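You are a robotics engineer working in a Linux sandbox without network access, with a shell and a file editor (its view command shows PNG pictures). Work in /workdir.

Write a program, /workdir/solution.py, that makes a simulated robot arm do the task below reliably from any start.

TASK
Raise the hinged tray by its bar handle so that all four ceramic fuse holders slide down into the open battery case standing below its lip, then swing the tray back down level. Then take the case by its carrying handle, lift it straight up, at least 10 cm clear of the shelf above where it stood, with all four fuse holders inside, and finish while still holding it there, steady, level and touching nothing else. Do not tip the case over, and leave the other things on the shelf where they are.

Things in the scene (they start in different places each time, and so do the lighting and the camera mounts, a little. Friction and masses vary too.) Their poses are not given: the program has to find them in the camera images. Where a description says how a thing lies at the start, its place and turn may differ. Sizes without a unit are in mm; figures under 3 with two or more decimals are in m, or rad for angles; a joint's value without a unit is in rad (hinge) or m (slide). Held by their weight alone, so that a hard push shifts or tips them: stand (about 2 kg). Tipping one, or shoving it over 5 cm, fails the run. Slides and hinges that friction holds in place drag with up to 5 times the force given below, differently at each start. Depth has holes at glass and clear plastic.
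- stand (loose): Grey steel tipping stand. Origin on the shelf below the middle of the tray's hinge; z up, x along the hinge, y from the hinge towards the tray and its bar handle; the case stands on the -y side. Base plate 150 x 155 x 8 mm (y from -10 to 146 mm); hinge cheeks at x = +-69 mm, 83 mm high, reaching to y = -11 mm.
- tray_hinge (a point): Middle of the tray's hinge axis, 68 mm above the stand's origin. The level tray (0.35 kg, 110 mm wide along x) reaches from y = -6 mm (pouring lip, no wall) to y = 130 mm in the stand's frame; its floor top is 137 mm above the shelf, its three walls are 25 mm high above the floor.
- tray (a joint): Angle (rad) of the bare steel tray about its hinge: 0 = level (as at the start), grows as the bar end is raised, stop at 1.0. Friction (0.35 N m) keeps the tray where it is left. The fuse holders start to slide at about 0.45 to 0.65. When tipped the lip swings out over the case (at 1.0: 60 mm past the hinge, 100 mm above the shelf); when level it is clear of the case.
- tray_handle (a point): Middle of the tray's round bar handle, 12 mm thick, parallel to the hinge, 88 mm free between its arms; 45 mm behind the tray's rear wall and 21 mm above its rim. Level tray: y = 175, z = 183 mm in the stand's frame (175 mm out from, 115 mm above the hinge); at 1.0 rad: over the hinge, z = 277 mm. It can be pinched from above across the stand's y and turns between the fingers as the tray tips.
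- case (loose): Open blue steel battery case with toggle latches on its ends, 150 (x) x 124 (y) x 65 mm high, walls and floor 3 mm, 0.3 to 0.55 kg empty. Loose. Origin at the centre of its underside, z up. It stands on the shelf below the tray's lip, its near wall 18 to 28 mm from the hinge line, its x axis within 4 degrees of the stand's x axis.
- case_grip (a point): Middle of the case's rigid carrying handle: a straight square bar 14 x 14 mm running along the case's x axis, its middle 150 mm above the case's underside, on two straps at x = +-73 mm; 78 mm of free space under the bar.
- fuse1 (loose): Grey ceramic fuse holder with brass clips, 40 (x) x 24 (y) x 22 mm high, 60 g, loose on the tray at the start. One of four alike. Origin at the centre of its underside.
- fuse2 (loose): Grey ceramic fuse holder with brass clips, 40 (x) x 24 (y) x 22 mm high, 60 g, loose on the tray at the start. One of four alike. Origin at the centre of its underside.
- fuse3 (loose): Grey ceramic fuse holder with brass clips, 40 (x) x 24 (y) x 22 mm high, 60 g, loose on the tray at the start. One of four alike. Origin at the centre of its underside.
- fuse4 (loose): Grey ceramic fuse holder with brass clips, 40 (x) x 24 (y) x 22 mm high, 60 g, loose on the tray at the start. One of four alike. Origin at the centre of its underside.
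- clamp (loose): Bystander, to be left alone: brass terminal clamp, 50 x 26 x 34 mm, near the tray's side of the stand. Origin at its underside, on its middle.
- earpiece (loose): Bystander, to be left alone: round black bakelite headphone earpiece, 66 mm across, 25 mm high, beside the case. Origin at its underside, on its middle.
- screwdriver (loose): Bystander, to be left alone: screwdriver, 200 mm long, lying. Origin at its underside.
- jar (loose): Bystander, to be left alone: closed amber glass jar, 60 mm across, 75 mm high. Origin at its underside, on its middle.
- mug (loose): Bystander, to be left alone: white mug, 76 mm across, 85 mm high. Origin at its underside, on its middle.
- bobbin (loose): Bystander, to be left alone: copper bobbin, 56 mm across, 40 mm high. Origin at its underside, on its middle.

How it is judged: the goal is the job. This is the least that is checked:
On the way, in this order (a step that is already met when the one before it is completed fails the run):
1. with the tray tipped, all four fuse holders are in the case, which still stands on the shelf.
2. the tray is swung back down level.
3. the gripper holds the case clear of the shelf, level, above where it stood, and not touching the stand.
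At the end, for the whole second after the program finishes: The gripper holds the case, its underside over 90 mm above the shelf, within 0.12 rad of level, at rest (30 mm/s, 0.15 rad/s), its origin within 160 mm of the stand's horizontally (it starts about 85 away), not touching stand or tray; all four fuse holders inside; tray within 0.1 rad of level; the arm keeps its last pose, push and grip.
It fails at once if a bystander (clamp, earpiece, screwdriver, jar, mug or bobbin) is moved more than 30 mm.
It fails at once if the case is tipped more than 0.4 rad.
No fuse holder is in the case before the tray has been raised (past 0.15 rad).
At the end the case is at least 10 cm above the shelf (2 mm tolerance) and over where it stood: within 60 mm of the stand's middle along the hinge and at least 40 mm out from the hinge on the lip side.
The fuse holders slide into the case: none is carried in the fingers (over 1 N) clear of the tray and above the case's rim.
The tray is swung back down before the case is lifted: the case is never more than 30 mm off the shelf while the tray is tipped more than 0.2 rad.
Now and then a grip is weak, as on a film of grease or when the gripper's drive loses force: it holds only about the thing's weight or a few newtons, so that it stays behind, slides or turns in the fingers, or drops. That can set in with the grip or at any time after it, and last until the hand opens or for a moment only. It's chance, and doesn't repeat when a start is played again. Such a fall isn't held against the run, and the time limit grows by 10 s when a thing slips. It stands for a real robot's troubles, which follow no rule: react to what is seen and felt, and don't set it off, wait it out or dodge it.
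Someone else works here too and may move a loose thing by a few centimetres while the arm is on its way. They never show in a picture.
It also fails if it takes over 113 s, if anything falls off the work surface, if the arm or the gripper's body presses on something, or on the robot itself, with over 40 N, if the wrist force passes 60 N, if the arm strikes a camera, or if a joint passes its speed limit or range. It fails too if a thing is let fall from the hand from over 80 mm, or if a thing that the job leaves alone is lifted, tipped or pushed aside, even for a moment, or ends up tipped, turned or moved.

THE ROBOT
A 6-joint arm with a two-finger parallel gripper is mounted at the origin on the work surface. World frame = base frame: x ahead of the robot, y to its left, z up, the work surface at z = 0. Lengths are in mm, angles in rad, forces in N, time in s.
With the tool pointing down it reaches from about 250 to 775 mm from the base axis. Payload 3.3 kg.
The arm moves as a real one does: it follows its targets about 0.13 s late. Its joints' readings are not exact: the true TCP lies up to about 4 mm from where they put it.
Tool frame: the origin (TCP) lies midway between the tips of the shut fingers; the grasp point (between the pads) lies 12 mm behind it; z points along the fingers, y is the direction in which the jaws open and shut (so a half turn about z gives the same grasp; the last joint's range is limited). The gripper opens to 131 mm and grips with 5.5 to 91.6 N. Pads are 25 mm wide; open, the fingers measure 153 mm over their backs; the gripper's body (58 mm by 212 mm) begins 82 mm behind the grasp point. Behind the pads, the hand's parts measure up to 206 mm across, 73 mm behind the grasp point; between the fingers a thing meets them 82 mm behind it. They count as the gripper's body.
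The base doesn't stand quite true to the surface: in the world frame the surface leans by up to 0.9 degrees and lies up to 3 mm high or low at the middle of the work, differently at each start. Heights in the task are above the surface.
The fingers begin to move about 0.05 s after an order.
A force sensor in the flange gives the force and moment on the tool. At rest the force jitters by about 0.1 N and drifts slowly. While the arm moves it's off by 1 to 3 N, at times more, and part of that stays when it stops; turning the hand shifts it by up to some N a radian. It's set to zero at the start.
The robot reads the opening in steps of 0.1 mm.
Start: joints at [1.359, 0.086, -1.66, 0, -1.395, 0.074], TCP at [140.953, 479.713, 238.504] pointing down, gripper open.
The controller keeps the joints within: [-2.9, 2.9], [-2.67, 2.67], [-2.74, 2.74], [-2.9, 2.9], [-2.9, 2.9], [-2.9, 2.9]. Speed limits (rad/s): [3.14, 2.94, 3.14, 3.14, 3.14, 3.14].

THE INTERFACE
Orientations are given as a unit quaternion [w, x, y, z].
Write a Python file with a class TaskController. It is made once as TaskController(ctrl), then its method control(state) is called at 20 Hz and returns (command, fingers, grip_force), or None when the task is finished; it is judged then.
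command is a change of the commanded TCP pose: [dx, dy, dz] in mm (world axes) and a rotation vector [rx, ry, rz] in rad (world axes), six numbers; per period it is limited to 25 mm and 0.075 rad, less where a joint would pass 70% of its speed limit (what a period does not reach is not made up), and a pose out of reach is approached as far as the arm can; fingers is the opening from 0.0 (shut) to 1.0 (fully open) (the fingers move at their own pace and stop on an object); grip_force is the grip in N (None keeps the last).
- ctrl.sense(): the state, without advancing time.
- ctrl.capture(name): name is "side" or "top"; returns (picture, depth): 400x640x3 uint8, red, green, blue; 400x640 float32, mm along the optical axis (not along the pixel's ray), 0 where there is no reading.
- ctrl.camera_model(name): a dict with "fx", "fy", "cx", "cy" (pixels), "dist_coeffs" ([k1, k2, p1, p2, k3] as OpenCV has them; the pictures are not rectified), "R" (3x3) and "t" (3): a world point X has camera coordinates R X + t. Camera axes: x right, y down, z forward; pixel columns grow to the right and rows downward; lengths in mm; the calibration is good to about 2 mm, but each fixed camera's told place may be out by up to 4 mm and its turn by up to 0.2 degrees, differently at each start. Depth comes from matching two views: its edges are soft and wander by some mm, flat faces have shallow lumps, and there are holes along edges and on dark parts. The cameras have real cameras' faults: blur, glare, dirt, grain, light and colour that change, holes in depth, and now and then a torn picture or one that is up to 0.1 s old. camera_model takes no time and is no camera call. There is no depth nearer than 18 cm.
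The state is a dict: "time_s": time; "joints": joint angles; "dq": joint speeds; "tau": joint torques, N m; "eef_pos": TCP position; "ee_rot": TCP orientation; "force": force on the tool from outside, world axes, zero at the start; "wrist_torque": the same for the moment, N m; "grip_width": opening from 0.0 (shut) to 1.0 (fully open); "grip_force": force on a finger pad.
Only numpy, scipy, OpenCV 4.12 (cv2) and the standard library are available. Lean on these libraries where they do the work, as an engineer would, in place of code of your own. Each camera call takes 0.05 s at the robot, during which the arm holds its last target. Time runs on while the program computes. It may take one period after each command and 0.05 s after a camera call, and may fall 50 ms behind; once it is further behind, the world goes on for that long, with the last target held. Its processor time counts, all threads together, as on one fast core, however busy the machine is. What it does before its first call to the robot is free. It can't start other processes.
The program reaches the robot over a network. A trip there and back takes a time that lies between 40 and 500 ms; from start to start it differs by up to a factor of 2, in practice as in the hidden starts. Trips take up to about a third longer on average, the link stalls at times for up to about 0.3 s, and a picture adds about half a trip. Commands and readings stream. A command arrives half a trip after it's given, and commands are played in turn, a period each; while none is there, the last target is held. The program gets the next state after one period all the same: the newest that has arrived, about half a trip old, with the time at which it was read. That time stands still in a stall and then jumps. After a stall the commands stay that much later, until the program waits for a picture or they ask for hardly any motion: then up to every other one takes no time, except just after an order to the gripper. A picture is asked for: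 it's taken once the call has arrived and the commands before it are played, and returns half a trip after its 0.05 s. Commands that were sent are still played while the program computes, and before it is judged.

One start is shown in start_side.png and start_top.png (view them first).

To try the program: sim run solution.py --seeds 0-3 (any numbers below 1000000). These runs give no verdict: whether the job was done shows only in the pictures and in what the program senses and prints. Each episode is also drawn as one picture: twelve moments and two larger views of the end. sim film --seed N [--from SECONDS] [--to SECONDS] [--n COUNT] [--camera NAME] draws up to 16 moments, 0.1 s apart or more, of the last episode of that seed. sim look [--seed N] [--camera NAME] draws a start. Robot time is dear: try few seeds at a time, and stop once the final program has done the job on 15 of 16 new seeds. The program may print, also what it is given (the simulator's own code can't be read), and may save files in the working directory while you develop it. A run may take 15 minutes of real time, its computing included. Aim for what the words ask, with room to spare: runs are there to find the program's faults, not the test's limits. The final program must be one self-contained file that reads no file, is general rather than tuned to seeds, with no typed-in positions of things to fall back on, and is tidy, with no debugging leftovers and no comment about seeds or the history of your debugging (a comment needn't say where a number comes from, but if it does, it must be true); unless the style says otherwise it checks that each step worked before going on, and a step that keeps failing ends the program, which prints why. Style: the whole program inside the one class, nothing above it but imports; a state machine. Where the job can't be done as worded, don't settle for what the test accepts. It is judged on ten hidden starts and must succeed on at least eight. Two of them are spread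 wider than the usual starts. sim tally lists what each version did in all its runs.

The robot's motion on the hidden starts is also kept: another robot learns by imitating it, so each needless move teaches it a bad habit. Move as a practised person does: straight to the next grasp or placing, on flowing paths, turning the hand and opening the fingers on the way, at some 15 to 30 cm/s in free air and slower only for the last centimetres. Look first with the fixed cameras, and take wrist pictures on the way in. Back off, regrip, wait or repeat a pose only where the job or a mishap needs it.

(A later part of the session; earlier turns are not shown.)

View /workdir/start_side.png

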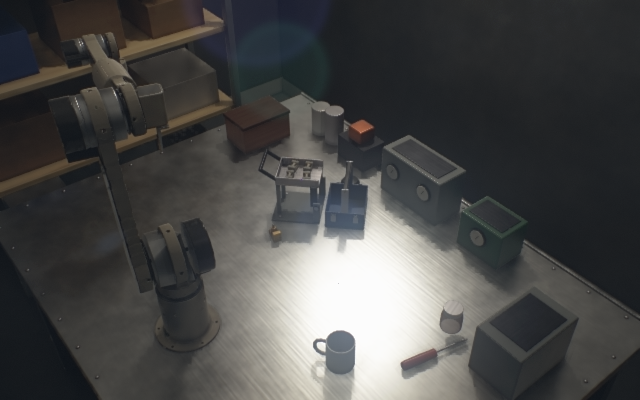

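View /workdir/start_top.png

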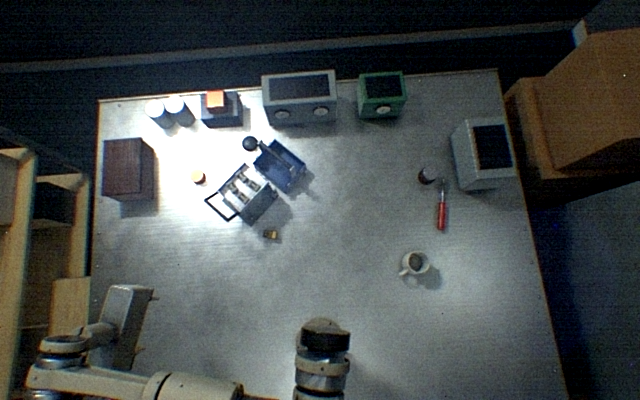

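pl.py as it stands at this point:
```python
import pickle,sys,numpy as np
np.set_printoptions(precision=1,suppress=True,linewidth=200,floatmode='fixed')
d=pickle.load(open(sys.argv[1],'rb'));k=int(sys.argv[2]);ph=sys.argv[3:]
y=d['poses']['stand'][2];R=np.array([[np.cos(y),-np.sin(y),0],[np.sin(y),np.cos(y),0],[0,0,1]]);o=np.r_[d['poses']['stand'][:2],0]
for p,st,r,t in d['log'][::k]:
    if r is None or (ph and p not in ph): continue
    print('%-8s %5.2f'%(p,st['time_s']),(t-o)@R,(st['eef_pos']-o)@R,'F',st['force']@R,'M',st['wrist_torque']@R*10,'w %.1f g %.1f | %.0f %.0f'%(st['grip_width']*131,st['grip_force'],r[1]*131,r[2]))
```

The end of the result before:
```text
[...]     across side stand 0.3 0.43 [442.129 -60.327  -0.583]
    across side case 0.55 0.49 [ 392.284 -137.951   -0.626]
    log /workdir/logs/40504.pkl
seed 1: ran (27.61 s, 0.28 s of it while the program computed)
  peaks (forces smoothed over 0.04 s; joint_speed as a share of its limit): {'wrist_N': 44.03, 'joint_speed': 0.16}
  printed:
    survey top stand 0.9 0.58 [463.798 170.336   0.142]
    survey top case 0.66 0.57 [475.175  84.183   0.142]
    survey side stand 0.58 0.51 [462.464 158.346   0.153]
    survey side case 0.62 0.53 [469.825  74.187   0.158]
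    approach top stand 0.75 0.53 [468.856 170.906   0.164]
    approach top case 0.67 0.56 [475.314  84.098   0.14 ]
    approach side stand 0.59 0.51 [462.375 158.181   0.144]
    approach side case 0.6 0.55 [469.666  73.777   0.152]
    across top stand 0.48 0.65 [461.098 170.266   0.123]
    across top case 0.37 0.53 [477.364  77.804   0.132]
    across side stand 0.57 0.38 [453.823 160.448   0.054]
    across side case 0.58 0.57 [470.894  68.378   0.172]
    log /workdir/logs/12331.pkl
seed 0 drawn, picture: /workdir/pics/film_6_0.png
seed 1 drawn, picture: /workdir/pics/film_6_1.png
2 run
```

View /workdir/pics/film_6_0.png

```bash
cd /workdir; python3 pl.py logs/40504.pkl 3 down soft firm raise lower release down2 soft2 firm2 lift
```

```bash
cd /workdir; python3 pl.py logs/12331.pkl 3 down soft firm raise lower release down2 soft2 firm2 lift
```

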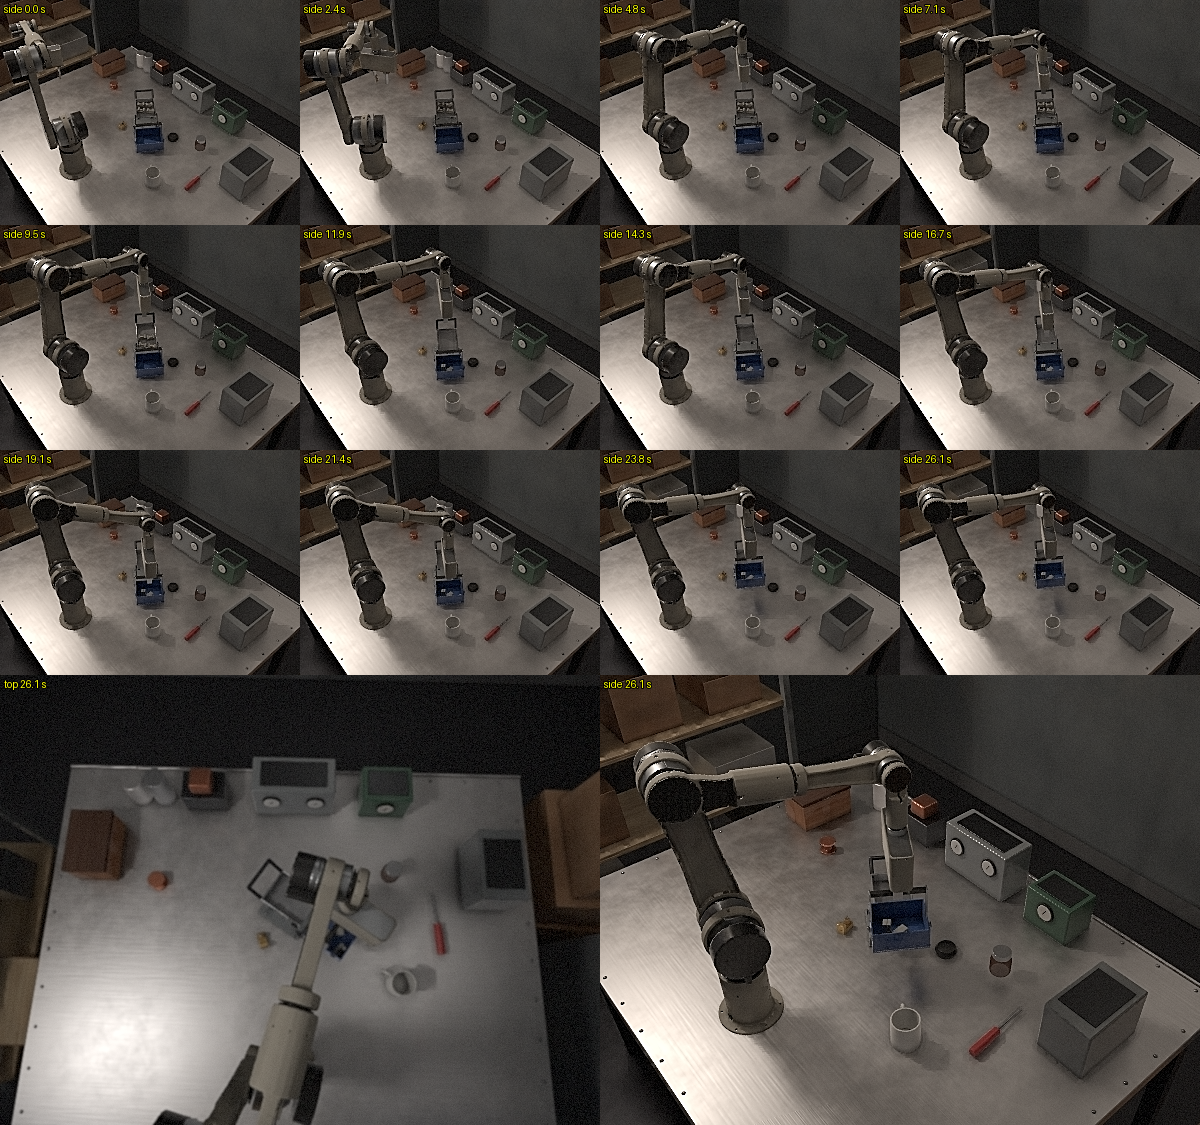

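```text
down      4.61 [  1.4 173.8 218.9] [  1.4 173.9 224.8] F [11.1 -6.8 -0.1] M [-2.4 -3.9 -1.3] w 56.0 g 0.0 | 56 20
down      4.76 [  1.3 173.9 204.6] [  1.4 173.9 224.8] F [11.3 -6.8 -0.4] M [-2.5 -3.9 -1.2] w 56.0 g 0.0 | 56 20
down      4.90 [  1.2 173.9 187.9] [  1.4 173.9 224.6] F [11.4 -6.7 -0.0] M [-2.4 -3.9 -1.3] w 56.0 g 0.0 | 56 20
down      5.06 [  1.1 174.0 176.0] [  2.5 175.0 217.1] F [12.2 -7.2  0.2] M [-2.1 -4.3 -1.3] w 56.0 g 0.0 | 56 20
down      5.21 [  1.1 174.0 173.4] [  1.4 173.9 199.7] F [12.3 -7.6 -0.7] M [-2.5 -3.9 -1.2] w 56.0 g 0.0 | 56 20
down      5.36 [  1.1 174.0 173.4] [  1.2 173.6 184.3] F [11.4 -6.7  0.3] M [-2.3 -4.1 -1.2] w 56.0 g 0.0 | 56 20
down      5.51 [  1.1 174.0 173.4] [  1.0 173.5 175.3] F [11.6 -7.3 -0.3] M [-2.5 -4.1 -1.2] w 56.0 g 0.0 | 56 20
down      5.65 [  1.1 174.0 173.4] [  1.3 173.9 174.1] F [11.2 -6.9  0.3] M [-2.2 -3.9 -1.3] w 56.0 g 0.0 | 56 20
soft      5.80 [  1.1 174.0 173.4] [  1.5 174.1 174.0] F [11.5 -6.9 -0.1] M [-2.3 -4.0 -1.3] w 56.0 g 0.0 | 0 6
soft      5.95 [  1.1 174.0 173.4] [  1.5 174.1 174.0] F [11.9 -6.8  0.1] M [-2.4 -4.1 -1.1] w 56.0 g 0.0 | 0 6
soft      6.11 [  1.1 174.0 173.4] [  1.3 173.9 173.8] F [11.6 -6.9  0.2] M [-2.4 -3.9 -1.3] w 55.1 g 0.0 | 0 6
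soft      6.26 [  1.1 174.0 173.4] [  1.3 173.9 173.8] F [11.5 -6.7 -0.1] M [-2.4 -4.1 -1.1] w 26.9 g 0.0 | 0 6
soft      6.40 [  1.1 174.0 173.4] [  1.4 174.5 173.7] F [ 10.9 -10.8   4.2] M [-10.8  -2.7  -2.1] w 11.9 g 6.0 | 0 6
soft      6.56 [  1.1 174.0 173.4] [  1.4 174.5 173.7] F [ 11.1 -10.7   4.4] M [-10.5  -2.4  -2.1] w 11.9 g 6.0 | 0 6
soft      6.71 [  1.1 174.0 173.4] [  1.4 174.5 173.6] F [ 10.6 -10.8   4.4] M [-10.3  -2.3  -2.0] w 11.9 g 6.0 | 0 6
soft      6.86 [  1.1 174.0 173.4] [  1.4 174.5 173.7] F [  9.9 -10.2   4.4] M [-9.1 -1.0 -2.0] w 11.9 g 6.0 | 0 6
soft      7.01 [  1.1 174.0 173.4] [  1.4 174.4 173.7] F [ 10.1 -10.0   4.4] M [-8.8 -0.7 -2.1] w 11.9 g 6.0 | 0 6
soft      7.15 [  1.1 174.0 173.4] [  1.4 174.4 173.7] F [  9.8 -10.5   3.1] M [-9.8 -0.4 -2.1] w 11.9 g 6.0 | 0 6
firm      7.31 [  1.1 174.0 173.4] [  1.4 174.5 173.7] F [ 10.2 -10.5   2.7] M [-10.4  -0.8  -2.1] w 11.9 g 6.0 | 0 25
firm      7.46 [  1.1 174.0 173.4] [  1.4 174.5 173.7] F [  9.9 -10.8   3.0] M [-10.4  -0.7  -1.9] w 11.9 g 6.0 | 0 25
firm      7.60 [  1.1 174.0 173.4] [  1.4 174.4 173.7] F [  9.2 -11.6   4.3] M [-12.3   1.2  -3.5] w 11.4 g 25.0 | 0 25
firm      7.76 [  1.1 174.0 173.4] [  1.4 174.4 173.7] F [  9.2 -11.3   4.1] M [-12.2   1.3  -3.5] w 11.4 g 25.0 | 0 25
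raise     7.90 [  1.1 173.9 173.6] [  1.4 174.4 173.7] F [  9.0 -11.5   4.1] M [-12.2   1.2  -3.4] w 11.4 g 25.0 | 0 25
raise     8.06 [  1.1 172.5 175.7] [  1.4 174.4 173.7] F [  9.3 -11.4   4.0] M [-12.3   1.1  -3.3] w 11.4 g 25.0 | 0 25
raise     8.21 [  1.2 169.4 180.1] [  1.4 174.4 173.7] F [  9.2 -11.4   4.5] M [-12.3   1.1  -3.3] w 11.4 g 25.0 | 0 25
raise     8.36 [  1.2 164.5 186.7] [  1.4 174.4 173.7] F [  9.3 -11.6   4.2] M [-12.5   1.2  -3.5] w 11.4 g 25.0 | 0 25
raise     8.51 [  1.3 157.7 194.9] [  0.8 173.9 174.2] F [10.8 -3.2 -7.3] M [ 3.8 -3.0 -3.2] w 11.4 g 25.0 | 0 25
raise     8.66 [  1.3 149.0 204.3] [ -0.6 169.8 179.6] F [ 11.6  -7.2 -10.9] M [ 0.9 -2.9 -1.9] w 11.4 g 24.9 | 0 25
raise     8.81 [  1.4 138.4 214.3] [  0.1 163.5 188.3] F [ 10.3  -6.1 -10.8] M [ 1.0 -0.5 -2.9] w 11.4 g 25.0 | 0 25
raise     8.96 [  1.5 126.3 224.3] [  0.8 155.8 197.7] F [ 9.9 -6.2 -9.8] M [ 2.1  0.6 -3.1] w 11.4 g 25.0 | 0 25
raise     9.11 [  1.5 112.7 233.7] [  1.3 146.5 207.7] F [ 9.0 -4.7 -8.1] M [ 5.2  1.1 -3.4] w 11.4 g 25.0 | 0 25
raise     9.26 [  1.6  98.4 242.1] [  1.5 135.5 217.9] F [10.1 -3.5 -7.9] M [ 5.8  0.3 -3.2] w 11.4 g 25.0 | 0 25
raise     9.41 [  1.6  83.7 249.3] [  1.6 122.8 227.6] F [ 9.6 -4.5 -7.3] M [ 5.7 -0.3 -3.0] w 11.4 g 25.0 | 0 25
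raise     9.56 [  1.7  69.4 254.9] [  1.6 108.9 236.8] F [10.4 -3.4 -6.5] M [ 4.2 -0.9 -2.8] w 11.4 g 25.0 | 0 25
raise     9.71 [  1.7  56.0 259.1] [  1.6  96.0 244.2] F [10.0 -4.7 -7.5] M [ 2.8 -1.5 -2.1] w 11.4 g 25.0 | 0 25
raise     9.86 [  1.7  44.2 262.0] [  1.7  84.6 249.3] F [10.5 -4.1 -7.6] M [ 4.1 -2.8 -1.5] w 11.4 g 25.0 | 0 25
raise    10.01 [  1.7  34.5 263.9] [  1.4  70.2 254.4] F [ 10.6  -4.1 -13.6] M [ 3.5 -4.1 -1.1] w 11.4 g 25.0 | 0 25
raise    10.15 [  1.7  27.3 265.0] [  1.3  57.4 258.5] F [ 11.2  -4.1 -14.6] M [ 3.1 -4.4 -1.4] w 11.4 g 25.0 | 0 25
raise    10.30 [  1.7  22.9 265.6] [  1.2  45.4 261.3] F [ 11.1  -4.9 -13.5] M [ 3.8 -2.7 -1.0] w 11.4 g 25.0 | 0 25
raise    10.46 [  1.8  21.4 265.7] [  1.5  35.6 264.1] F [ 11.0  -3.7 -14.1] M [ 4.9 -2.7 -1.3] w 11.4 g 25.0 | 0 25
raise    10.61 [  1.8  21.4 265.7] [  1.8  28.5 265.5] F [ 12.0  -4.5 -15.0] M [ 5.6 -4.0 -1.4] w 11.3 g 25.0 | 0 25
raise    10.76 [  1.8  21.4 265.7] [  1.6  23.5 265.8] F [ 11.3  -5.6 -14.9] M [ 3.5 -4.0 -1.1] w 11.4 g 25.0 | 0 25
lower    10.91 [  1.8  21.6 265.7] [  1.5  21.6 265.7] F [ 11.8  -4.7 -17.0] M [ 3.3 -4.0 -1.2] w 11.4 g 25.0 | 0 25
lower    11.83 [  1.7  25.8 265.2] [  1.5  21.5 266.0] F [ 11.4  -5.1 -19.6] M [ 2.5 -4.2 -1.0] w 11.4 g 25.0 | 0 25
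lower    11.99 [  1.7  34.8 263.9] [  1.6  21.5 266.0] F [ 11.4  -4.9 -19.3] M [ 2.5 -4.2 -1.1] w 11.4 g 25.0 | 0 25
lower    12.14 [  1.7  48.0 261.2] [  1.5  21.5 266.0] F [ 11.8  -5.4 -19.7] M [ 2.0 -4.5 -0.8] w 11.4 g 25.0 | 0 25
lower    12.29 [  1.7  64.3 256.6] [  1.6  25.2 266.8] F [ 10.3 -11.1  -5.8] M [-9.8 -1.8 -0.8] w 11.4 g 25.0 | 0 25
lower    12.44 [  1.6  82.7 249.7] [  1.8  35.5 266.3] F [ 11.1 -11.8  -1.7] M [-11.5  -4.9  -1.4] w 11.4 g 25.0 | 0 25
lower    12.59 [  1.6 101.8 240.3] [  2.1  50.3 263.3] F [  8.2 -10.8   6.6] M [-12.0   2.3  -1.1] w 11.4 g 25.0 | 0 25
lower    12.74 [  1.5 120.1 228.8] [  2.1  67.7 257.5] F [ 10.8 -12.4   6.6] M [-15.5  -1.9  -1.1] w 11.4 g 25.0 | 0 25
lower    12.89 [  1.4 136.5 216.0] [  2.0  86.3 249.7] F [ 10.2 -12.9   3.7] M [-16.0  -1.9  -1.3] w 11.4 g 25.0 | 0 25
lower    13.04 [  1.3 150.2 203.0] [  2.1 105.4 239.4] F [ 10.0 -10.6   6.5] M [-12.9   0.5  -1.2] w 11.4 g 25.0 | 0 25
lower    13.19 [  1.2 160.9 191.1] [  2.1 123.8 226.6] F [ 10.1 -10.6   4.4] M [-14.2  -0.9  -1.5] w 11.4 g 25.0 | 0 25
lower    13.34 [  1.2 168.3 181.7] [  2.0 140.1 212.9] F [ 12.2 -11.0   4.4] M [-13.6  -4.5  -1.3] w 11.4 g 25.0 | 0 25
lower    13.49 [  1.1 172.6 175.5] [  1.9 153.0 200.0] F [ 12.4 -11.2   3.0] M [-14.6  -7.9  -1.2] w 11.4 g 25.0 | 0 25
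lower    13.64 [  1.1 174.0 173.4] [  1.5 162.8 188.7] F [ 12.9 -11.5   2.6] M [-15.0  -7.7  -0.8] w 11.4 g 25.0 | 0 25
lower    13.79 [  1.1 174.0 173.4] [  1.2 169.4 180.2] F [ 13.5 -11.6   3.3] M [-13.4  -8.3  -0.7] w 11.4 g 25.0 | 0 25
lower    13.94 [  1.1 174.0 173.4] [  1.3 174.0 177.9] F [  6.5 -11.8  24.1] M [-14.2   6.3  -0.8] w 11.4 g 25.0 | 0 25
lower    14.08 [  1.1 174.0 173.4] [  1.4 175.7 177.4] F [  7.4 -11.1  22.4] M [-12.8   5.3  -0.6] w 11.4 g 25.0 | 0 25
lower    14.24 [  1.1 174.0 173.4] [  1.4 175.9 177.4] F [  6.7 -10.9  24.0] M [-12.5   6.9  -0.6] w 11.4 g 25.0 | 0 25
release  14.39 [  1.1 174.0 173.4] [  1.4 175.9 177.4] F [  6.4 -11.0  23.7] M [-12.5   6.8  -0.7] w 11.4 g 25.0 | 56 25
release  14.53 [  1.1 174.0 173.4] [  1.4 175.9 177.3] F [  6.8 -10.9  24.0] M [-12.6   6.9  -0.6] w 11.4 g 25.0 | 56 25
release  14.69 [  1.1 174.0 173.4] [  1.8 176.8 176.1] F [12.2 -7.0 -0.1] M [-2.4 -4.6 -1.3] w 29.3 g 0.0 | 56 25
release  14.83 [  1.2 174.0 176.9] [  1.7 177.1 175.3] F [11.3 -7.2 -0.1] M [-2.5 -4.0 -1.3] w 53.6 g 0.0 | 56 25
release  14.98 [  1.3 173.9 192.3] [  1.2 176.6 174.5] F [11.2 -7.0 -0.2] M [-2.5 -4.0 -1.2] w 55.9 g 0.0 | 56 25
release  15.14 [  1.4 173.8 211.7] [  0.8 176.1 174.0] F [11.3 -6.9  0.1] M [-2.4 -4.1 -1.2] w 56.0 g 0.0 | 56 25
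release  15.29 [  1.5 173.7 223.6] [ -1.5 173.1 176.3] F [10.9 -6.7 -2.2] M [-2.8 -4.0 -1.3] w 56.0 g 0.0 | 56 25
down2    17.88 [  3.1 -82.7 201.0] [  3.0 -82.0 203.4] F [11.5 -6.7 -0.4] M [-2.5 -4.0 -1.1] w 56.0 g 0.0 | 56 25
down2    18.02 [  3.4 -85.1 191.1] [  3.0 -82.1 203.4] F [11.7 -6.5  0.1] M [-2.3 -4.2 -1.2] w 56.0 g 0.0 | 56 25
down2    18.17 [  3.9 -88.9 175.6] [  3.1 -82.1 203.2] F [11.5 -6.4 -0.2] M [-2.3 -4.2 -1.2] w 56.0 g 0.0 | 56 25
down2    18.32 [  4.4 -93.2 158.6] [  3.7 -83.0 199.9] F [11.9 -6.4  1.1] M [-2.4 -4.0 -1.5] w 56.0 g 0.0 | 56 25
down2    18.48 [  4.8 -96.6 144.6] [  4.1 -85.9 188.9] F [11.7 -6.4  0.1] M [-2.3 -4.0 -1.1] w 56.0 g 0.0 | 56 25
down2    18.62 [  5.0 -98.4 137.3] [  4.1 -90.1 171.4] F [10.2 -6.0 -0.9] M [-2.3 -3.9 -1.2] w 56.0 g 0.0 | 56 25
down2    18.77 [  5.0 -98.5 136.8] [  4.2 -94.3 154.6] F [11.8 -6.7  0.6] M [-2.3 -4.0 -1.2] w 56.0 g 0.0 | 56 25
down2    18.92 [  5.0 -98.5 136.8] [  4.5 -97.2 143.0] F [11.8 -6.3 -0.3] M [-2.4 -4.0 -1.2] w 56.0 g 0.0 | 56 25
down2    19.07 [  5.0 -98.5 136.8] [  4.7 -98.4 137.9] F [11.4 -7.1 -0.4] M [-2.5 -4.2 -1.3] w 56.0 g 0.0 | 56 25
down2    19.23 [  5.0 -98.5 136.8] [  5.2 -98.4 137.6] F [11.6 -6.6  0.5] M [-2.3 -4.1 -1.1] w 56.0 g 0.0 | 56 25
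soft2    19.38 [  5.0 -98.5 136.8] [  5.3 -98.4 137.6] F [11.3 -6.7 -0.0] M [-2.2 -3.8 -1.4] w 56.0 g 0.0 | 0 6
soft2    19.52 [  5.0 -98.5 136.8] [  5.1 -98.4 137.4] F [11.8 -6.7  0.1] M [-2.3 -4.0 -1.1] w 56.0 g 0.0 | 0 6
soft2    19.68 [  5.0 -98.5 136.8] [  5.0 -98.5 137.3] F [11.6 -6.6  0.1] M [-2.4 -4.0 -1.4] w 48.1 g 0.0 | 0 6
soft2    19.82 [  5.0 -98.5 136.8] [  5.0 -98.5 137.3] F [11.4 -6.4  0.2] M [-2.3 -4.1 -1.3] w 15.4 g 0.0 | 0 6
soft2    19.98 [  5.0 -98.5 136.8] [  5.0 -98.4 137.3] F [12.0 -6.8  0.1] M [-2.8 -4.9 -1.1] w 13.9 g 6.0 | 0 6
soft2    20.12 [  5.0 -98.5 136.8] [  5.0 -98.4 137.3] F [11.7 -6.7  0.3] M [-2.8 -4.9 -1.0] w 13.9 g 6.0 | 0 6
soft2    20.27 [  5.0 -98.5 136.8] [  5.0 -98.4 137.3] F [12.0 -6.9  0.2] M [-2.8 -4.9 -1.1] w 13.9 g 6.0 | 0 6
soft2    20.42 [  5.0 -98.5 136.8] [  5.0 -98.4 137.2] F [12.1 -6.5  1.8] M [-2.3 -5.3 -0.6] w 13.9 g 6.0 | 0 6
soft2    20.57 [  5.0 -98.5 136.8] [  5.0 -98.4 137.3] F [12.1 -6.4  1.8] M [-2.2 -5.3 -0.7] w 13.9 g 6.0 | 0 6
soft2    20.73 [  5.0 -98.5 136.8] [  5.0 -98.4 137.3] F [11.9 -6.3  1.8] M [-2.2 -5.3 -0.6] w 13.9 g 6.0 | 0 6
firm2    20.88 [  5.0 -98.5 136.8] [  5.0 -98.4 137.3] F [12.4 -6.5  1.9] M [-2.2 -5.2 -0.8] w 13.9 g 6.0 | 0 50
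firm2    21.02 [  5.0 -98.5 136.8] [  5.0 -98.4 137.3] F [11.9 -6.4  2.0] M [-2.1 -5.4 -0.7] w 13.9 g 6.0 | 0 50
firm2    21.18 [  5.0 -98.5 136.8] [  5.0 -98.4 137.3] F [11.9 -7.2  2.1] M [-3.6 -5.0 -0.9] w 13.7 g 50.0 | 0 50
firm2    21.32 [  5.0 -98.5 136.8] [  5.0 -98.4 137.3] F [12.0 -6.9  1.5] M [-3.8 -5.1 -0.7] w 13.7 g 50.0 | 0 50
lift     21.47 [  5.1 -98.6 138.3] [  5.0 -98.4 137.3] F [12.0 -7.3  1.8] M [-3.7 -5.0 -0.7] w 13.7 g 50.0 | 0 50
lift     21.62 [  5.1 -98.6 145.6] [  5.0 -98.4 137.3] F [12.0 -7.2  2.0] M [-3.7 -5.0 -0.7] w 13.7 g 50.0 | 0 50
lift     21.77 [  5.2 -98.7 158.4] [  5.0 -98.5 137.3] F [12.2 -7.2  1.9] M [-3.8 -5.0 -0.8] w 13.7 g 50.0 | 0 50
lift     21.92 [  5.3 -98.8 175.4] [  4.5 -98.6 137.3] F [12.7 -6.0 -1.8] M [-1.5 -6.2 -1.2] w 13.8 g 25.0 | 0 50
lift     22.07 [  5.4 -98.9 195.0] [  2.2 -99.1 144.4] F [11.6 -6.7 -5.7] M [-2.2 -2.9 -1.3] w 13.7 g 50.0 | 0 50
lift     22.22 [  5.6 -99.0 215.4] [  4.2 -98.4 161.0] F [11.8 -6.6 -5.9] M [-1.7 -4.4 -1.2] w 13.7 g 50.0 | 0 50
lift     22.38 [  5.7 -99.1 234.3] [  5.1 -98.3 181.2] F [11.0 -5.7 -5.8] M [-1.9 -4.2 -1.2] w 13.7 g 50.0 | 0 50
lift     22.52 [  5.8 -99.2 250.1] [  5.4 -98.3 200.2] F [10.7 -5.7 -5.3] M [-1.9 -4.1 -1.4] w 13.7 g 50.0 | 0 50
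lift     22.68 [  5.9 -99.3 261.2] [  5.6 -98.4 221.4] F [11.7 -7.4 -5.7] M [-2.2 -4.0 -1.2] w 13.7 g 50.0 | 0 50
lift     22.82 [  5.9 -99.3 266.5] [  5.8 -98.4 239.5] F [11.2 -5.6 -6.0] M [-2.1 -4.0 -1.1] w 13.7 g 50.0 | 0 50
lift     22.98 [  5.9 -99.3 266.8] [  5.9 -98.5 253.8] F [10.6 -7.2 -5.8] M [-2.1 -4.2 -1.5] w 13.7 g 50.0 | 0 50
lift     23.12 [  5.9 -99.3 266.8] [  6.0 -98.8 263.1] F [11.1 -6.8 -4.6] M [-1.9 -4.3 -1.1] w 13.7 g 50.0 | 0 50
lift     23.27 [  5.9 -99.3 266.8] [  5.9 -98.9 266.6] F [11.2 -6.5 -5.7] M [-2.2 -4.1 -1.0] w 13.7 g 50.0 | 0 50
lift     23.43 [  5.9 -99.3 266.8] [  5.6 -99.1 266.8] F [11.6 -6.5 -5.8] M [-1.8 -4.0 -1.3] w 13.7 g 50.0 | 0 50
lift     23.57 [  5.9 -99.3 266.8] [  5.6 -99.1 266.9] F [11.6 -6.5 -6.0] M [-2.1 -3.7 -1.3] w 13.7 g 50.0 | 0 50
lift     23.73 [  5.9 -99.3 266.8] [  5.8 -99.1 267.1] F [11.4 -6.9 -5.6] M [-2.0 -4.1 -1.2] w 13.7 g 50.0 | 0 50
lift     23.88 [  5.9 -99.3 266.8] [  5.8 -99.1 267.2] F [11.4 -6.8 -5.0] M [-2.1 -4.0 -1.3] w 13.7 g 50.0 | 0 50
```

```text
down      5.00 [  2.9 174.2 212.9] [  3.0 174.4 218.8] F [-6.3  0.5  0.1] M [-0.1  0.1 -0.0] w 56.0 g 0.0 | 56 20
down      5.14 [  2.7 174.3 198.7] [  3.0 174.4 218.8] F [-6.1  0.5  0.2] M [-0.1  0.2 -0.3] w 56.0 g 0.0 | 56 20
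down      5.30 [  2.5 174.3 181.9] [  3.0 174.4 218.8] F [-6.0  0.5  0.0] M [-0.0  0.1 -0.0] w 56.0 g 0.0 | 56 20
down      5.44 [  2.3 174.4 170.0] [  3.0 174.4 218.4] F [-6.2  0.3  0.7] M [-0.3  0.5 -0.1] w 56.0 g 0.0 | 56 20
down      5.59 [  2.3 174.4 167.5] [  4.2 175.1 210.1] F [-5.4  1.3  0.6] M [ 0.3 -0.0 -0.3] w 56.0 g 0.0 | 56 20
down      5.75 [  2.3 174.4 167.5] [  2.8 174.2 191.5] F [-5.5  2.0 -0.4] M [-0.2  0.3 -0.1] w 56.0 g 0.0 | 56 20
down      5.89 [  2.3 174.4 167.5] [  2.3 173.9 176.8] F [-6.2  0.8 -0.9] M [-0.1  0.2 -0.1] w 56.0 g 0.0 | 56 20
down      6.04 [  2.3 174.4 167.5] [  2.2 173.8 168.9] F [-5.8  0.1 -0.0] M [-0.1  0.1 -0.1] w 56.0 g 0.0 | 56 20
soft      6.20 [  2.3 174.4 167.5] [  2.7 174.1 168.2] F [-6.1  0.9  0.4] M [ 0.1  0.1 -0.2] w 56.0 g 0.0 | 0 6
soft      6.34 [  2.3 174.4 167.5] [  2.9 174.2 168.1] F [-6.3  0.9  0.1] M [-0.1  0.1 -0.2] w 56.0 g 0.0 | 0 6
soft      6.49 [  2.3 174.4 167.5] [  2.7 174.2 167.9] F [-6.1  0.5 -0.2] M [-0.1  0.3 -0.2] w 56.0 g 0.0 | 0 6
soft      6.65 [  2.3 174.4 167.5] [  2.6 174.2 167.8] F [-5.9  0.7  0.1] M [ 0.0  0.3 -0.1] w 52.2 g 0.0 | 0 6
soft      6.79 [  2.3 174.4 167.5] [  2.6 174.2 167.8] F [-5.5  0.5  0.2] M [-0.2  0.1 -0.3] w 23.1 g 0.0 | 0 6
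soft      6.94 [  2.3 174.4 167.5] [  2.5 174.2 167.7] F [-5.6  0.4  6.7] M [-0.7  0.4 -0.4] w 11.8 g 6.0 | 0 6
soft      7.10 [  2.3 174.4 167.5] [  2.5 174.2 167.7] F [-5.8  0.1  6.7] M [-0.6  0.3 -0.2] w 11.8 g 6.0 | 0 6
soft      7.24 [  2.3 174.4 167.5] [  2.5 174.2 167.7] F [-5.7  0.3  6.6] M [-0.5  0.5 -0.5] w 11.8 g 6.0 | 0 6
soft      7.38 [  2.3 174.4 167.5] [  2.5 174.2 167.7] F [-5.8  0.4  6.9] M [-0.5  0.5 -0.5] w 11.8 g 6.0 | 0 6
soft      7.55 [  2.3 174.4 167.5] [  2.5 174.2 167.7] F [-5.7  0.2  6.8] M [-0.5  0.4 -0.2] w 11.8 g 6.0 | 0 6
firm      7.70 [  2.3 174.4 167.5] [  2.5 174.2 167.7] F [-5.7  0.1  6.8] M [-0.4  0.3 -0.3] w 11.8 g 6.0 | 0 25
firm      7.84 [  2.3 174.4 167.5] [  2.5 174.2 167.7] F [-5.8  0.4  6.8] M [-0.7  0.4 -0.4] w 11.8 g 6.0 | 0 25
firm      8.00 [  2.3 174.4 167.5] [  2.5 174.2 167.7] F [-5.8  0.4  7.1] M [-0.5  0.5 -0.4] w 11.8 g 6.0 | 0 25
firm      8.14 [  2.3 174.4 167.5] [  2.5 174.2 167.7] F [-6.0 -0.2  8.1] M [-1.6  1.1 -0.4] w 11.4 g 25.0 | 0 25
raise     8.30 [  2.3 174.3 167.6] [  2.5 174.2 167.7] F [-6.0 -0.3  8.1] M [-1.5  1.0 -0.6] w 11.4 g 25.0 | 0 25
raise     8.44 [  2.3 172.9 169.7] [  2.5 174.2 167.7] F [-6.2 -0.0  8.1] M [-1.6  0.9 -0.5] w 11.4 g 25.0 | 0 25
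raise     8.59 [  2.3 169.8 174.2] [  2.5 174.2 167.7] F [-5.9 -0.3  8.1] M [-1.6  0.9 -0.5] w 11.4 g 25.0 | 0 25
raise     8.74 [  2.4 164.9 180.7] [  2.5 174.2 167.7] F [-6.0 -0.3  8.1] M [-1.7  0.8 -0.4] w 11.4 g 25.0 | 0 25
raise     8.89 [  2.5 158.1 189.0] [  2.5 174.2 167.7] F [-6.0 -0.6  8.1] M [-1.5  1.0 -0.5] w 11.4 g 25.0 | 0 25
raise     9.05 [  2.7 149.4 198.4] [  2.1 173.9 168.2] F [-4.4  2.5 -6.7] M [ 4.0 -1.8 -0.9] w 11.4 g 25.0 | 0 25
raise     9.19 [  2.8 138.9 208.4] [  0.6 169.9 173.0] F [-5.0  4.2 -6.3] M [ 9.4 -2.0  0.6] w 11.4 g 25.0 | 0 25
raise     9.35 [  3.0 126.7 218.4] [  0.4 162.6 182.1] F [-6.9  2.4 -7.6] M [6.9 0.4 0.4] w 11.4 g 25.0 | 0 25
raise     9.50 [  3.1 113.2 227.9] [  1.3 154.4 192.2] F [-6.7  2.2 -9.6] M [4.5 0.9 0.2] w 11.4 g 25.0 | 0 25
raise     9.65 [  3.2  98.9 236.3] [  1.9 145.0 202.5] F [-6.5  1.3 -9.6] M [ 4.0  1.5 -0.2] w 11.4 g 25.0 | 0 25
raise     9.80 [  3.3  84.2 243.5] [  2.6 133.8 213.1] F [-7.8  1.8 -6.4] M [ 6.7  3.4 -0.4] w 11.4 g 25.0 | 0 25
raise     9.95 [  3.4  69.9 249.2] [  3.0 121.3 223.4] F [-7.5  4.2 -7.4] M [ 9.2  3.8 -0.9] w 11.4 g 25.0 | 0 25
raise    10.10 [  3.4  56.5 253.4] [  3.6 107.4 232.9] F [-7.0  4.0 -7.0] M [ 8.7  4.4 -1.1] w 11.4 g 25.0 | 0 25
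raise    10.24 [  3.5  44.8 256.4] [  4.4  93.3 241.1] F [-7.9  1.2 -8.9] M [ 1.4  4.6 -1.1] w 11.4 g 25.0 | 0 25
raise    10.39 [  3.5  35.1 258.2] [  5.1  78.9 247.8] F [-6.6  2.9 -8.3] M [ 6.1  2.0 -0.8] w 11.4 g 25.0 | 0 25
raise    10.54 [  3.5  27.8 259.3] [  4.6  64.9 252.2] F [ -5.8   2.5 -11.1] M [ 7.5 -0.9  0.1] w 11.4 g 25.0 | 0 25
raise    10.69 [  3.5  23.4 259.9] [  3.6  51.8 254.7] F [ -6.1   1.1 -13.8] M [ 4.1 -0.9 -0.1] w 11.4 g 25.0 | 0 25
raise    10.85 [  3.5  21.9 260.1] [  3.3  40.3 257.0] F [ -7.4   3.6 -12.2] M [ 5.7  1.8 -0.1] w 11.4 g 25.0 | 0 25
raise    10.99 [  3.5  21.9 260.1] [  3.5  32.5 259.2] F [ -7.3   3.0 -11.0] M [ 8.2  3.3 -0.3] w 11.3 g 25.0 | 0 25
raise    11.14 [  3.5  21.9 260.1] [  3.9  26.6 260.6] F [-6.7  4.1 -9.7] M [ 9.6  1.8 -0.4] w 11.3 g 25.0 | 0 25
lower    11.30 [  3.5  22.2 260.0] [  4.1  23.4 261.1] F [-6.6  5.0 -6.5] M [11.4  1.1 -0.3] w 11.3 g 25.0 | 0 25
lower    12.58 [  3.5  26.4 259.5] [  4.1  22.6 261.1] F [-5.4  5.9 -2.6] M [13.4 -0.2 -0.4] w 11.3 g 25.0 | 0 25
lower    12.74 [  3.5  35.3 258.2] [  4.1  22.6 261.1] F [-5.6  5.6 -2.2] M [13.5 -0.4 -0.3] w 11.3 g 25.0 | 0 25
lower    12.89 [  3.5  48.5 255.5] [  4.1  22.6 261.1] F [-5.5  5.7 -2.5] M [13.5 -0.4 -0.4] w 11.3 g 25.0 | 0 25
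lower    13.04 [  3.4  64.8 250.9] [  4.0  22.7 261.1] F [-4.5  1.2 -4.0] M [ 3.9 -3.0  0.3] w 11.4 g 25.0 | 0 25
lower    13.19 [  3.3  83.2 243.9] [  3.2  26.5 260.8] F [-5.0 -3.7 -2.6] M [-7.1 -2.2 -0.7] w 11.4 g 25.0 | 0 25
lower    13.34 [  3.2 102.3 234.5] [  1.9  38.1 258.1] F [-4.5 -4.9  0.7] M [-10.8  -1.9  -0.8] w 11.4 g 25.0 | 0 25
lower    13.48 [  3.0 120.5 222.9] [  2.2  53.0 254.4] F [-7.8 -5.2  2.8] M [-12.9   1.8  -0.3] w 11.4 g 25.0 | 0 25
lower    13.63 [  2.8 137.0 210.1] [  2.4  70.5 248.6] F [-6.0 -5.7  2.2] M [-14.3   0.3  -0.3] w 11.4 g 25.0 | 0 25
lower    13.79 [  2.7 150.7 197.1] [  2.4  90.5 239.9] F [-5.8 -4.6  1.8] M [-13.1   0.8  -0.3] w 11.4 g 25.0 | 0 25
lower    13.94 [  2.5 161.2 185.2] [  2.5 110.2 229.2] F [-6.7 -3.8  2.0] M [-12.8   1.4  -0.6] w 11.4 g 25.0 | 0 25
lower    14.09 [  2.4 168.6 175.7] [  2.7 128.5 216.7] F [-6.0 -4.4  2.4] M [-13.6   0.9  -0.6] w 11.4 g 25.0 | 0 25
lower    14.23 [  2.3 173.0 169.6] [  2.9 143.3 204.7] F [-7.3 -4.3  3.2] M [-12.9   1.8  -0.8] w 11.4 g 25.0 | 0 25
lower    14.38 [  2.3 174.4 167.5] [  3.6 156.3 193.2] F [-7.6 -4.6  2.9] M [-13.2   2.6  -1.1] w 11.4 g 25.0 | 0 25
lower    14.53 [  2.3 174.4 167.5] [  4.0 165.9 182.9] F [-6.1 -2.9  2.4] M [-11.5  -0.3  -1.2] w 11.4 g 25.0 | 0 25
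lower    14.68 [  2.3 174.4 167.5] [  3.9 171.7 174.9] F [-7.1 -2.6 32.7] M [-7.0  3.9 -1.2] w 11.4 g 25.0 | 0 25
lower    14.84 [  2.3 174.4 167.5] [  4.0 175.8 173.8] F [-10.5   1.2  43.9] M [ 1.5 11.5 -1.4] w 11.4 g 25.0 | 0 25
lower    14.98 [  2.3 174.4 167.5] [  4.0 177.0 173.4] F [-10.7   1.4  43.8] M [ 2.1 11.6 -1.2] w 11.4 g 25.0 | 0 25
release  15.14 [  2.3 174.4 167.5] [  4.1 177.1 173.5] F [-11.0   1.1  43.7] M [ 1.8 12.1 -1.1] w 11.4 g 25.0 | 56 25
release  15.29 [  2.3 174.4 167.5] [  4.1 177.1 173.5] F [-11.0   0.9  43.8] M [ 1.9 12.3 -1.2] w 11.4 g 25.0 | 56 25
release  15.44 [  2.3 174.4 167.5] [  4.1 177.1 173.4] F [-11.0   1.0  44.0] M [ 2.0 12.2 -1.3] w 11.4 g 25.0 | 56 25
release  15.58 [  2.3 174.4 170.9] [  2.7 176.7 168.9] F [-6.6  0.4 -0.6] M [ 0.3  0.3 -0.2] w 34.9 g 0.0 | 56 25
release  15.73 [  2.5 174.3 186.4] [  2.2 176.4 167.6] F [-5.8  0.6  0.1] M [-0.0  0.0 -0.1] w 54.8 g 0.0 | 56 25
release  15.88 [  2.8 174.2 205.7] [  2.1 176.4 167.6] F [-6.1  0.5  0.3] M [-0.1  0.2 -0.2] w 56.0 g 0.0 | 56 25
release  16.03 [  2.9 174.2 217.6] [  2.1 176.3 167.5] F [-6.0  0.8 -0.0] M [ 0.4 -0.4 -0.3] w 56.0 g 0.0 | 56 25
down2    18.94 [  0.1 -86.9 195.6] [  0.3 -86.6 198.5] F [-5.9  0.2  0.2] M [ 0.0  0.1 -0.4] w 56.0 g 0.0 | 56 25
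down2    19.10 [  0.0 -87.7 185.8] [  0.2 -86.6 198.3] F [-5.8  0.6  0.1] M [-0.0  0.0 -0.0] w 56.0 g 0.0 | 56 25
down2    19.25 [ -0.1 -89.1 170.3] [  0.2 -86.6 198.3] F [-5.9  0.1  0.5] M [-0.1  0.1 -0.1] w 56.0 g 0.0 | 56 25
down2    19.40 [ -0.3 -90.5 153.2] [  0.5 -86.6 197.9] F [-5.5 -0.0  0.4] M [-0.0  0.1 -0.1] w 56.0 g 0.0 | 56 25
down2    19.55 [ -0.5 -91.7 139.3] [  0.7 -87.1 191.9] F [-5.8  0.5  0.5] M [ 0.0  0.0 -0.1] w 56.0 g 0.0 | 56 25
down2    19.69 [ -0.5 -92.3 132.0] [  0.2 -88.2 179.2] F [-6.7  0.0  1.1] M [-0.1 -0.1 -0.2] w 56.0 g 0.0 | 56 25
down2    19.84 [ -0.5 -92.4 131.5] [ -0.3 -89.7 162.5] F [-5.5 -0.1  0.0] M [-0.3  0.0 -0.3] w 56.0 g 0.0 | 56 25
down2    20.00 [ -0.5 -92.4 131.5] [ -0.5 -91.0 146.6] F [-6.1  0.6  0.0] M [-0.1  0.2 -0.1] w 56.0 g 0.0 | 56 25
down2    20.15 [ -0.5 -92.4 131.5] [ -0.8 -92.0 135.8] F [-6.4  0.6  0.0] M [ 0.1 -0.1 -0.3] w 56.0 g 0.0 | 56 25
down2    20.30 [ -0.5 -92.4 131.5] [ -0.6 -92.3 132.2] F [-6.1  0.5 -0.5] M [-0.2 -0.1 -0.2] w 56.0 g 0.0 | 56 25
soft2    20.45 [ -0.5 -92.4 131.5] [ -0.2 -92.2 132.2] F [-5.6  0.7 -0.2] M [-0.0  0.1 -0.0] w 56.0 g 0.0 | 0 6
soft2    20.60 [ -0.5 -92.4 131.5] [ -0.1 -92.2 132.2] F [-6.1  0.8  0.0] M [-0.2  0.1 -0.2] w 56.0 g 0.0 | 0 6
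soft2    20.75 [ -0.5 -92.4 131.5] [ -0.3 -92.2 132.1] F [-5.9  0.3 -0.1] M [-0.1  0.1 -0.2] w 56.0 g 0.0 | 0 6
soft2    20.89 [ -0.5 -92.4 131.5] [ -0.4 -92.3 132.0] F [-6.0  0.6  0.0] M [-0.1  0.0 -0.2] w 44.9 g 0.0 | 0 6
soft2    21.04 [ -0.5 -92.4 131.5] [ -0.5 -92.3 131.9] F [-8.7  6.3  2.0] M [ 9.0  3.1 -0.7] w 13.9 g 6.1 | 0 6
soft2    21.20 [ -0.5 -92.4 131.5] [ -0.6 -92.4 131.8] F [-5.6  1.1 -1.6] M [ 0.8 -0.2  0.0] w 13.9 g 6.0 | 0 6
soft2    21.35 [ -0.5 -92.4 131.5] [ -0.6 -92.4 131.8] F [-5.8  1.1 -1.8] M [ 0.7 -0.3 -0.2] w 13.9 g 6.0 | 0 6
soft2    21.48 [ -0.5 -92.4 131.5] [ -0.6 -92.4 131.8] F [-5.7  1.1 -1.8] M [ 0.9 -0.3 -0.1] w 13.9 g 6.0 | 0 6
soft2    21.65 [ -0.5 -92.4 131.5] [ -0.6 -92.4 131.8] F [-5.8  1.1 -1.7] M [ 0.8 -0.3  0.0] w 13.9 g 6.0 | 0 6
soft2    21.80 [ -0.5 -92.4 131.5] [ -0.6 -92.4 131.8] F [-5.8  0.9 -1.5] M [ 0.7 -0.3 -0.1] w 13.9 g 6.0 | 0 6
firm2    21.94 [ -0.5 -92.4 131.5] [ -0.6 -92.4 131.8] F [-5.8  0.7 -1.7] M [ 0.7 -0.2 -0.3] w 13.9 g 6.0 | 0 50
firm2    22.10 [ -0.5 -92.4 131.5] [ -0.6 -92.4 131.8] F [-5.7  1.0 -1.7] M [ 0.9 -0.4 -0.1] w 13.9 g 6.0 | 0 50
firm2    22.25 [ -0.5 -92.4 131.5] [ -0.6 -92.4 131.8] F [-5.6  1.0 -1.8] M [ 0.8 -0.4 -0.1] w 13.9 g 6.0 | 0 50
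firm2    22.40 [ -0.5 -92.4 131.5] [ -0.6 -92.4 131.8] F [-5.8  0.6 -2.2] M [-0.4 -0.5 -0.2] w 13.6 g 50.0 | 0 50
lift     22.54 [ -0.5 -92.4 133.0] [ -0.6 -92.4 131.8] F [-5.6  0.6 -1.9] M [-0.4 -0.6 -0.1] w 13.6 g 50.0 | 0 50
lift     22.70 [ -0.4 -92.4 140.2] [ -0.6 -92.4 131.8] F [-5.8  0.2 -2.1] M [-0.3 -0.5  0.0] w 13.6 g 50.0 | 0 50
lift     22.84 [ -0.2 -92.5 153.0] [ -0.6 -92.4 131.8] F [-5.6  0.5 -1.9] M [-0.4 -0.5 -0.1] w 13.6 g 50.0 | 0 50
lift     22.99 [ -0.0 -92.5 170.1] [ -0.6 -92.4 131.8] F [-5.6  0.4 -2.2] M [-0.5 -0.8 -0.1] w 13.6 g 50.0 | 0 50
lift     23.13 [  0.3 -92.6 189.7] [ -1.5 -92.5 131.9] F [-5.6 -0.1 -6.6] M [-1.2 -1.9 -0.1] w 13.6 g 50.0 | 0 50
lift     23.29 [  0.5 -92.7 210.0] [ -2.9 -92.4 141.1] F [-6.0  0.4 -5.8] M [ 0.5  0.3 -0.1] w 13.6 g 50.0 | 0 50
lift     23.44 [  0.8 -92.8 229.0] [ -0.4 -92.2 159.0] F [-6.1  0.5 -6.3] M [ 0.6 -0.1 -0.3] w 13.6 g 50.0 | 0 50
lift     23.60 [  1.0 -92.8 244.8] [  0.2 -92.2 179.3] F [-6.2  0.0 -5.4] M [ 0.3  0.5 -0.3] w 13.6 g 50.0 | 0 50
lift     23.74 [  1.2 -92.9 255.9] [  0.6 -92.3 198.4] F [-6.3 -0.3 -6.0] M [ 0.2  0.3 -0.4] w 13.6 g 50.0 | 0 50
lift     23.90 [  1.2 -92.9 261.2] [  1.0 -92.4 219.4] F [-6.3  0.3 -4.9] M [ 0.4  0.4 -0.2] w 13.6 g 50.0 | 0 50
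lift     24.04 [  1.2 -92.9 261.5] [  1.2 -92.5 236.0] F [-5.4  1.1 -5.6] M [ 0.5  0.3 -0.3] w 13.6 g 50.0 | 0 50
lift     24.19 [  1.2 -92.9 261.5] [  1.4 -92.5 249.9] F [-6.0  0.2 -4.5] M [ 0.4  0.5 -0.0] w 13.6 g 50.0 | 0 50
lift     24.34 [  1.2 -92.9 261.5] [  1.5 -92.5 258.5] F [-5.7 -0.7 -5.2] M [ 0.2  0.4 -0.2] w 13.6 g 50.0 | 0 50
lift     24.49 [  1.2 -92.9 261.5] [  1.4 -92.5 261.4] F [-5.4  0.7 -5.8] M [ 0.3  0.3 -0.4] w 13.6 g 50.0 | 0 50
lift     24.64 [  1.2 -92.9 261.5] [  1.1 -92.6 261.5] F [-5.8  0.5 -6.2] M [ 0.4  0.3 -0.2] w 13.6 g 50.0 | 0 50
lift     24.80 [  1.2 -92.9 261.5] [  1.1 -92.6 261.6] F [-5.9  0.7 -6.1] M [ 0.3  0.7 -0.2] w 13.6 g 50.0 | 0 50
lift     24.94 [  1.2 -92.9 261.5] [  1.3 -92.5 261.8] F [-5.7  0.5 -5.8] M [ 0.2  0.2 -0.3] w 13.6 g 50.0 | 0 50
```

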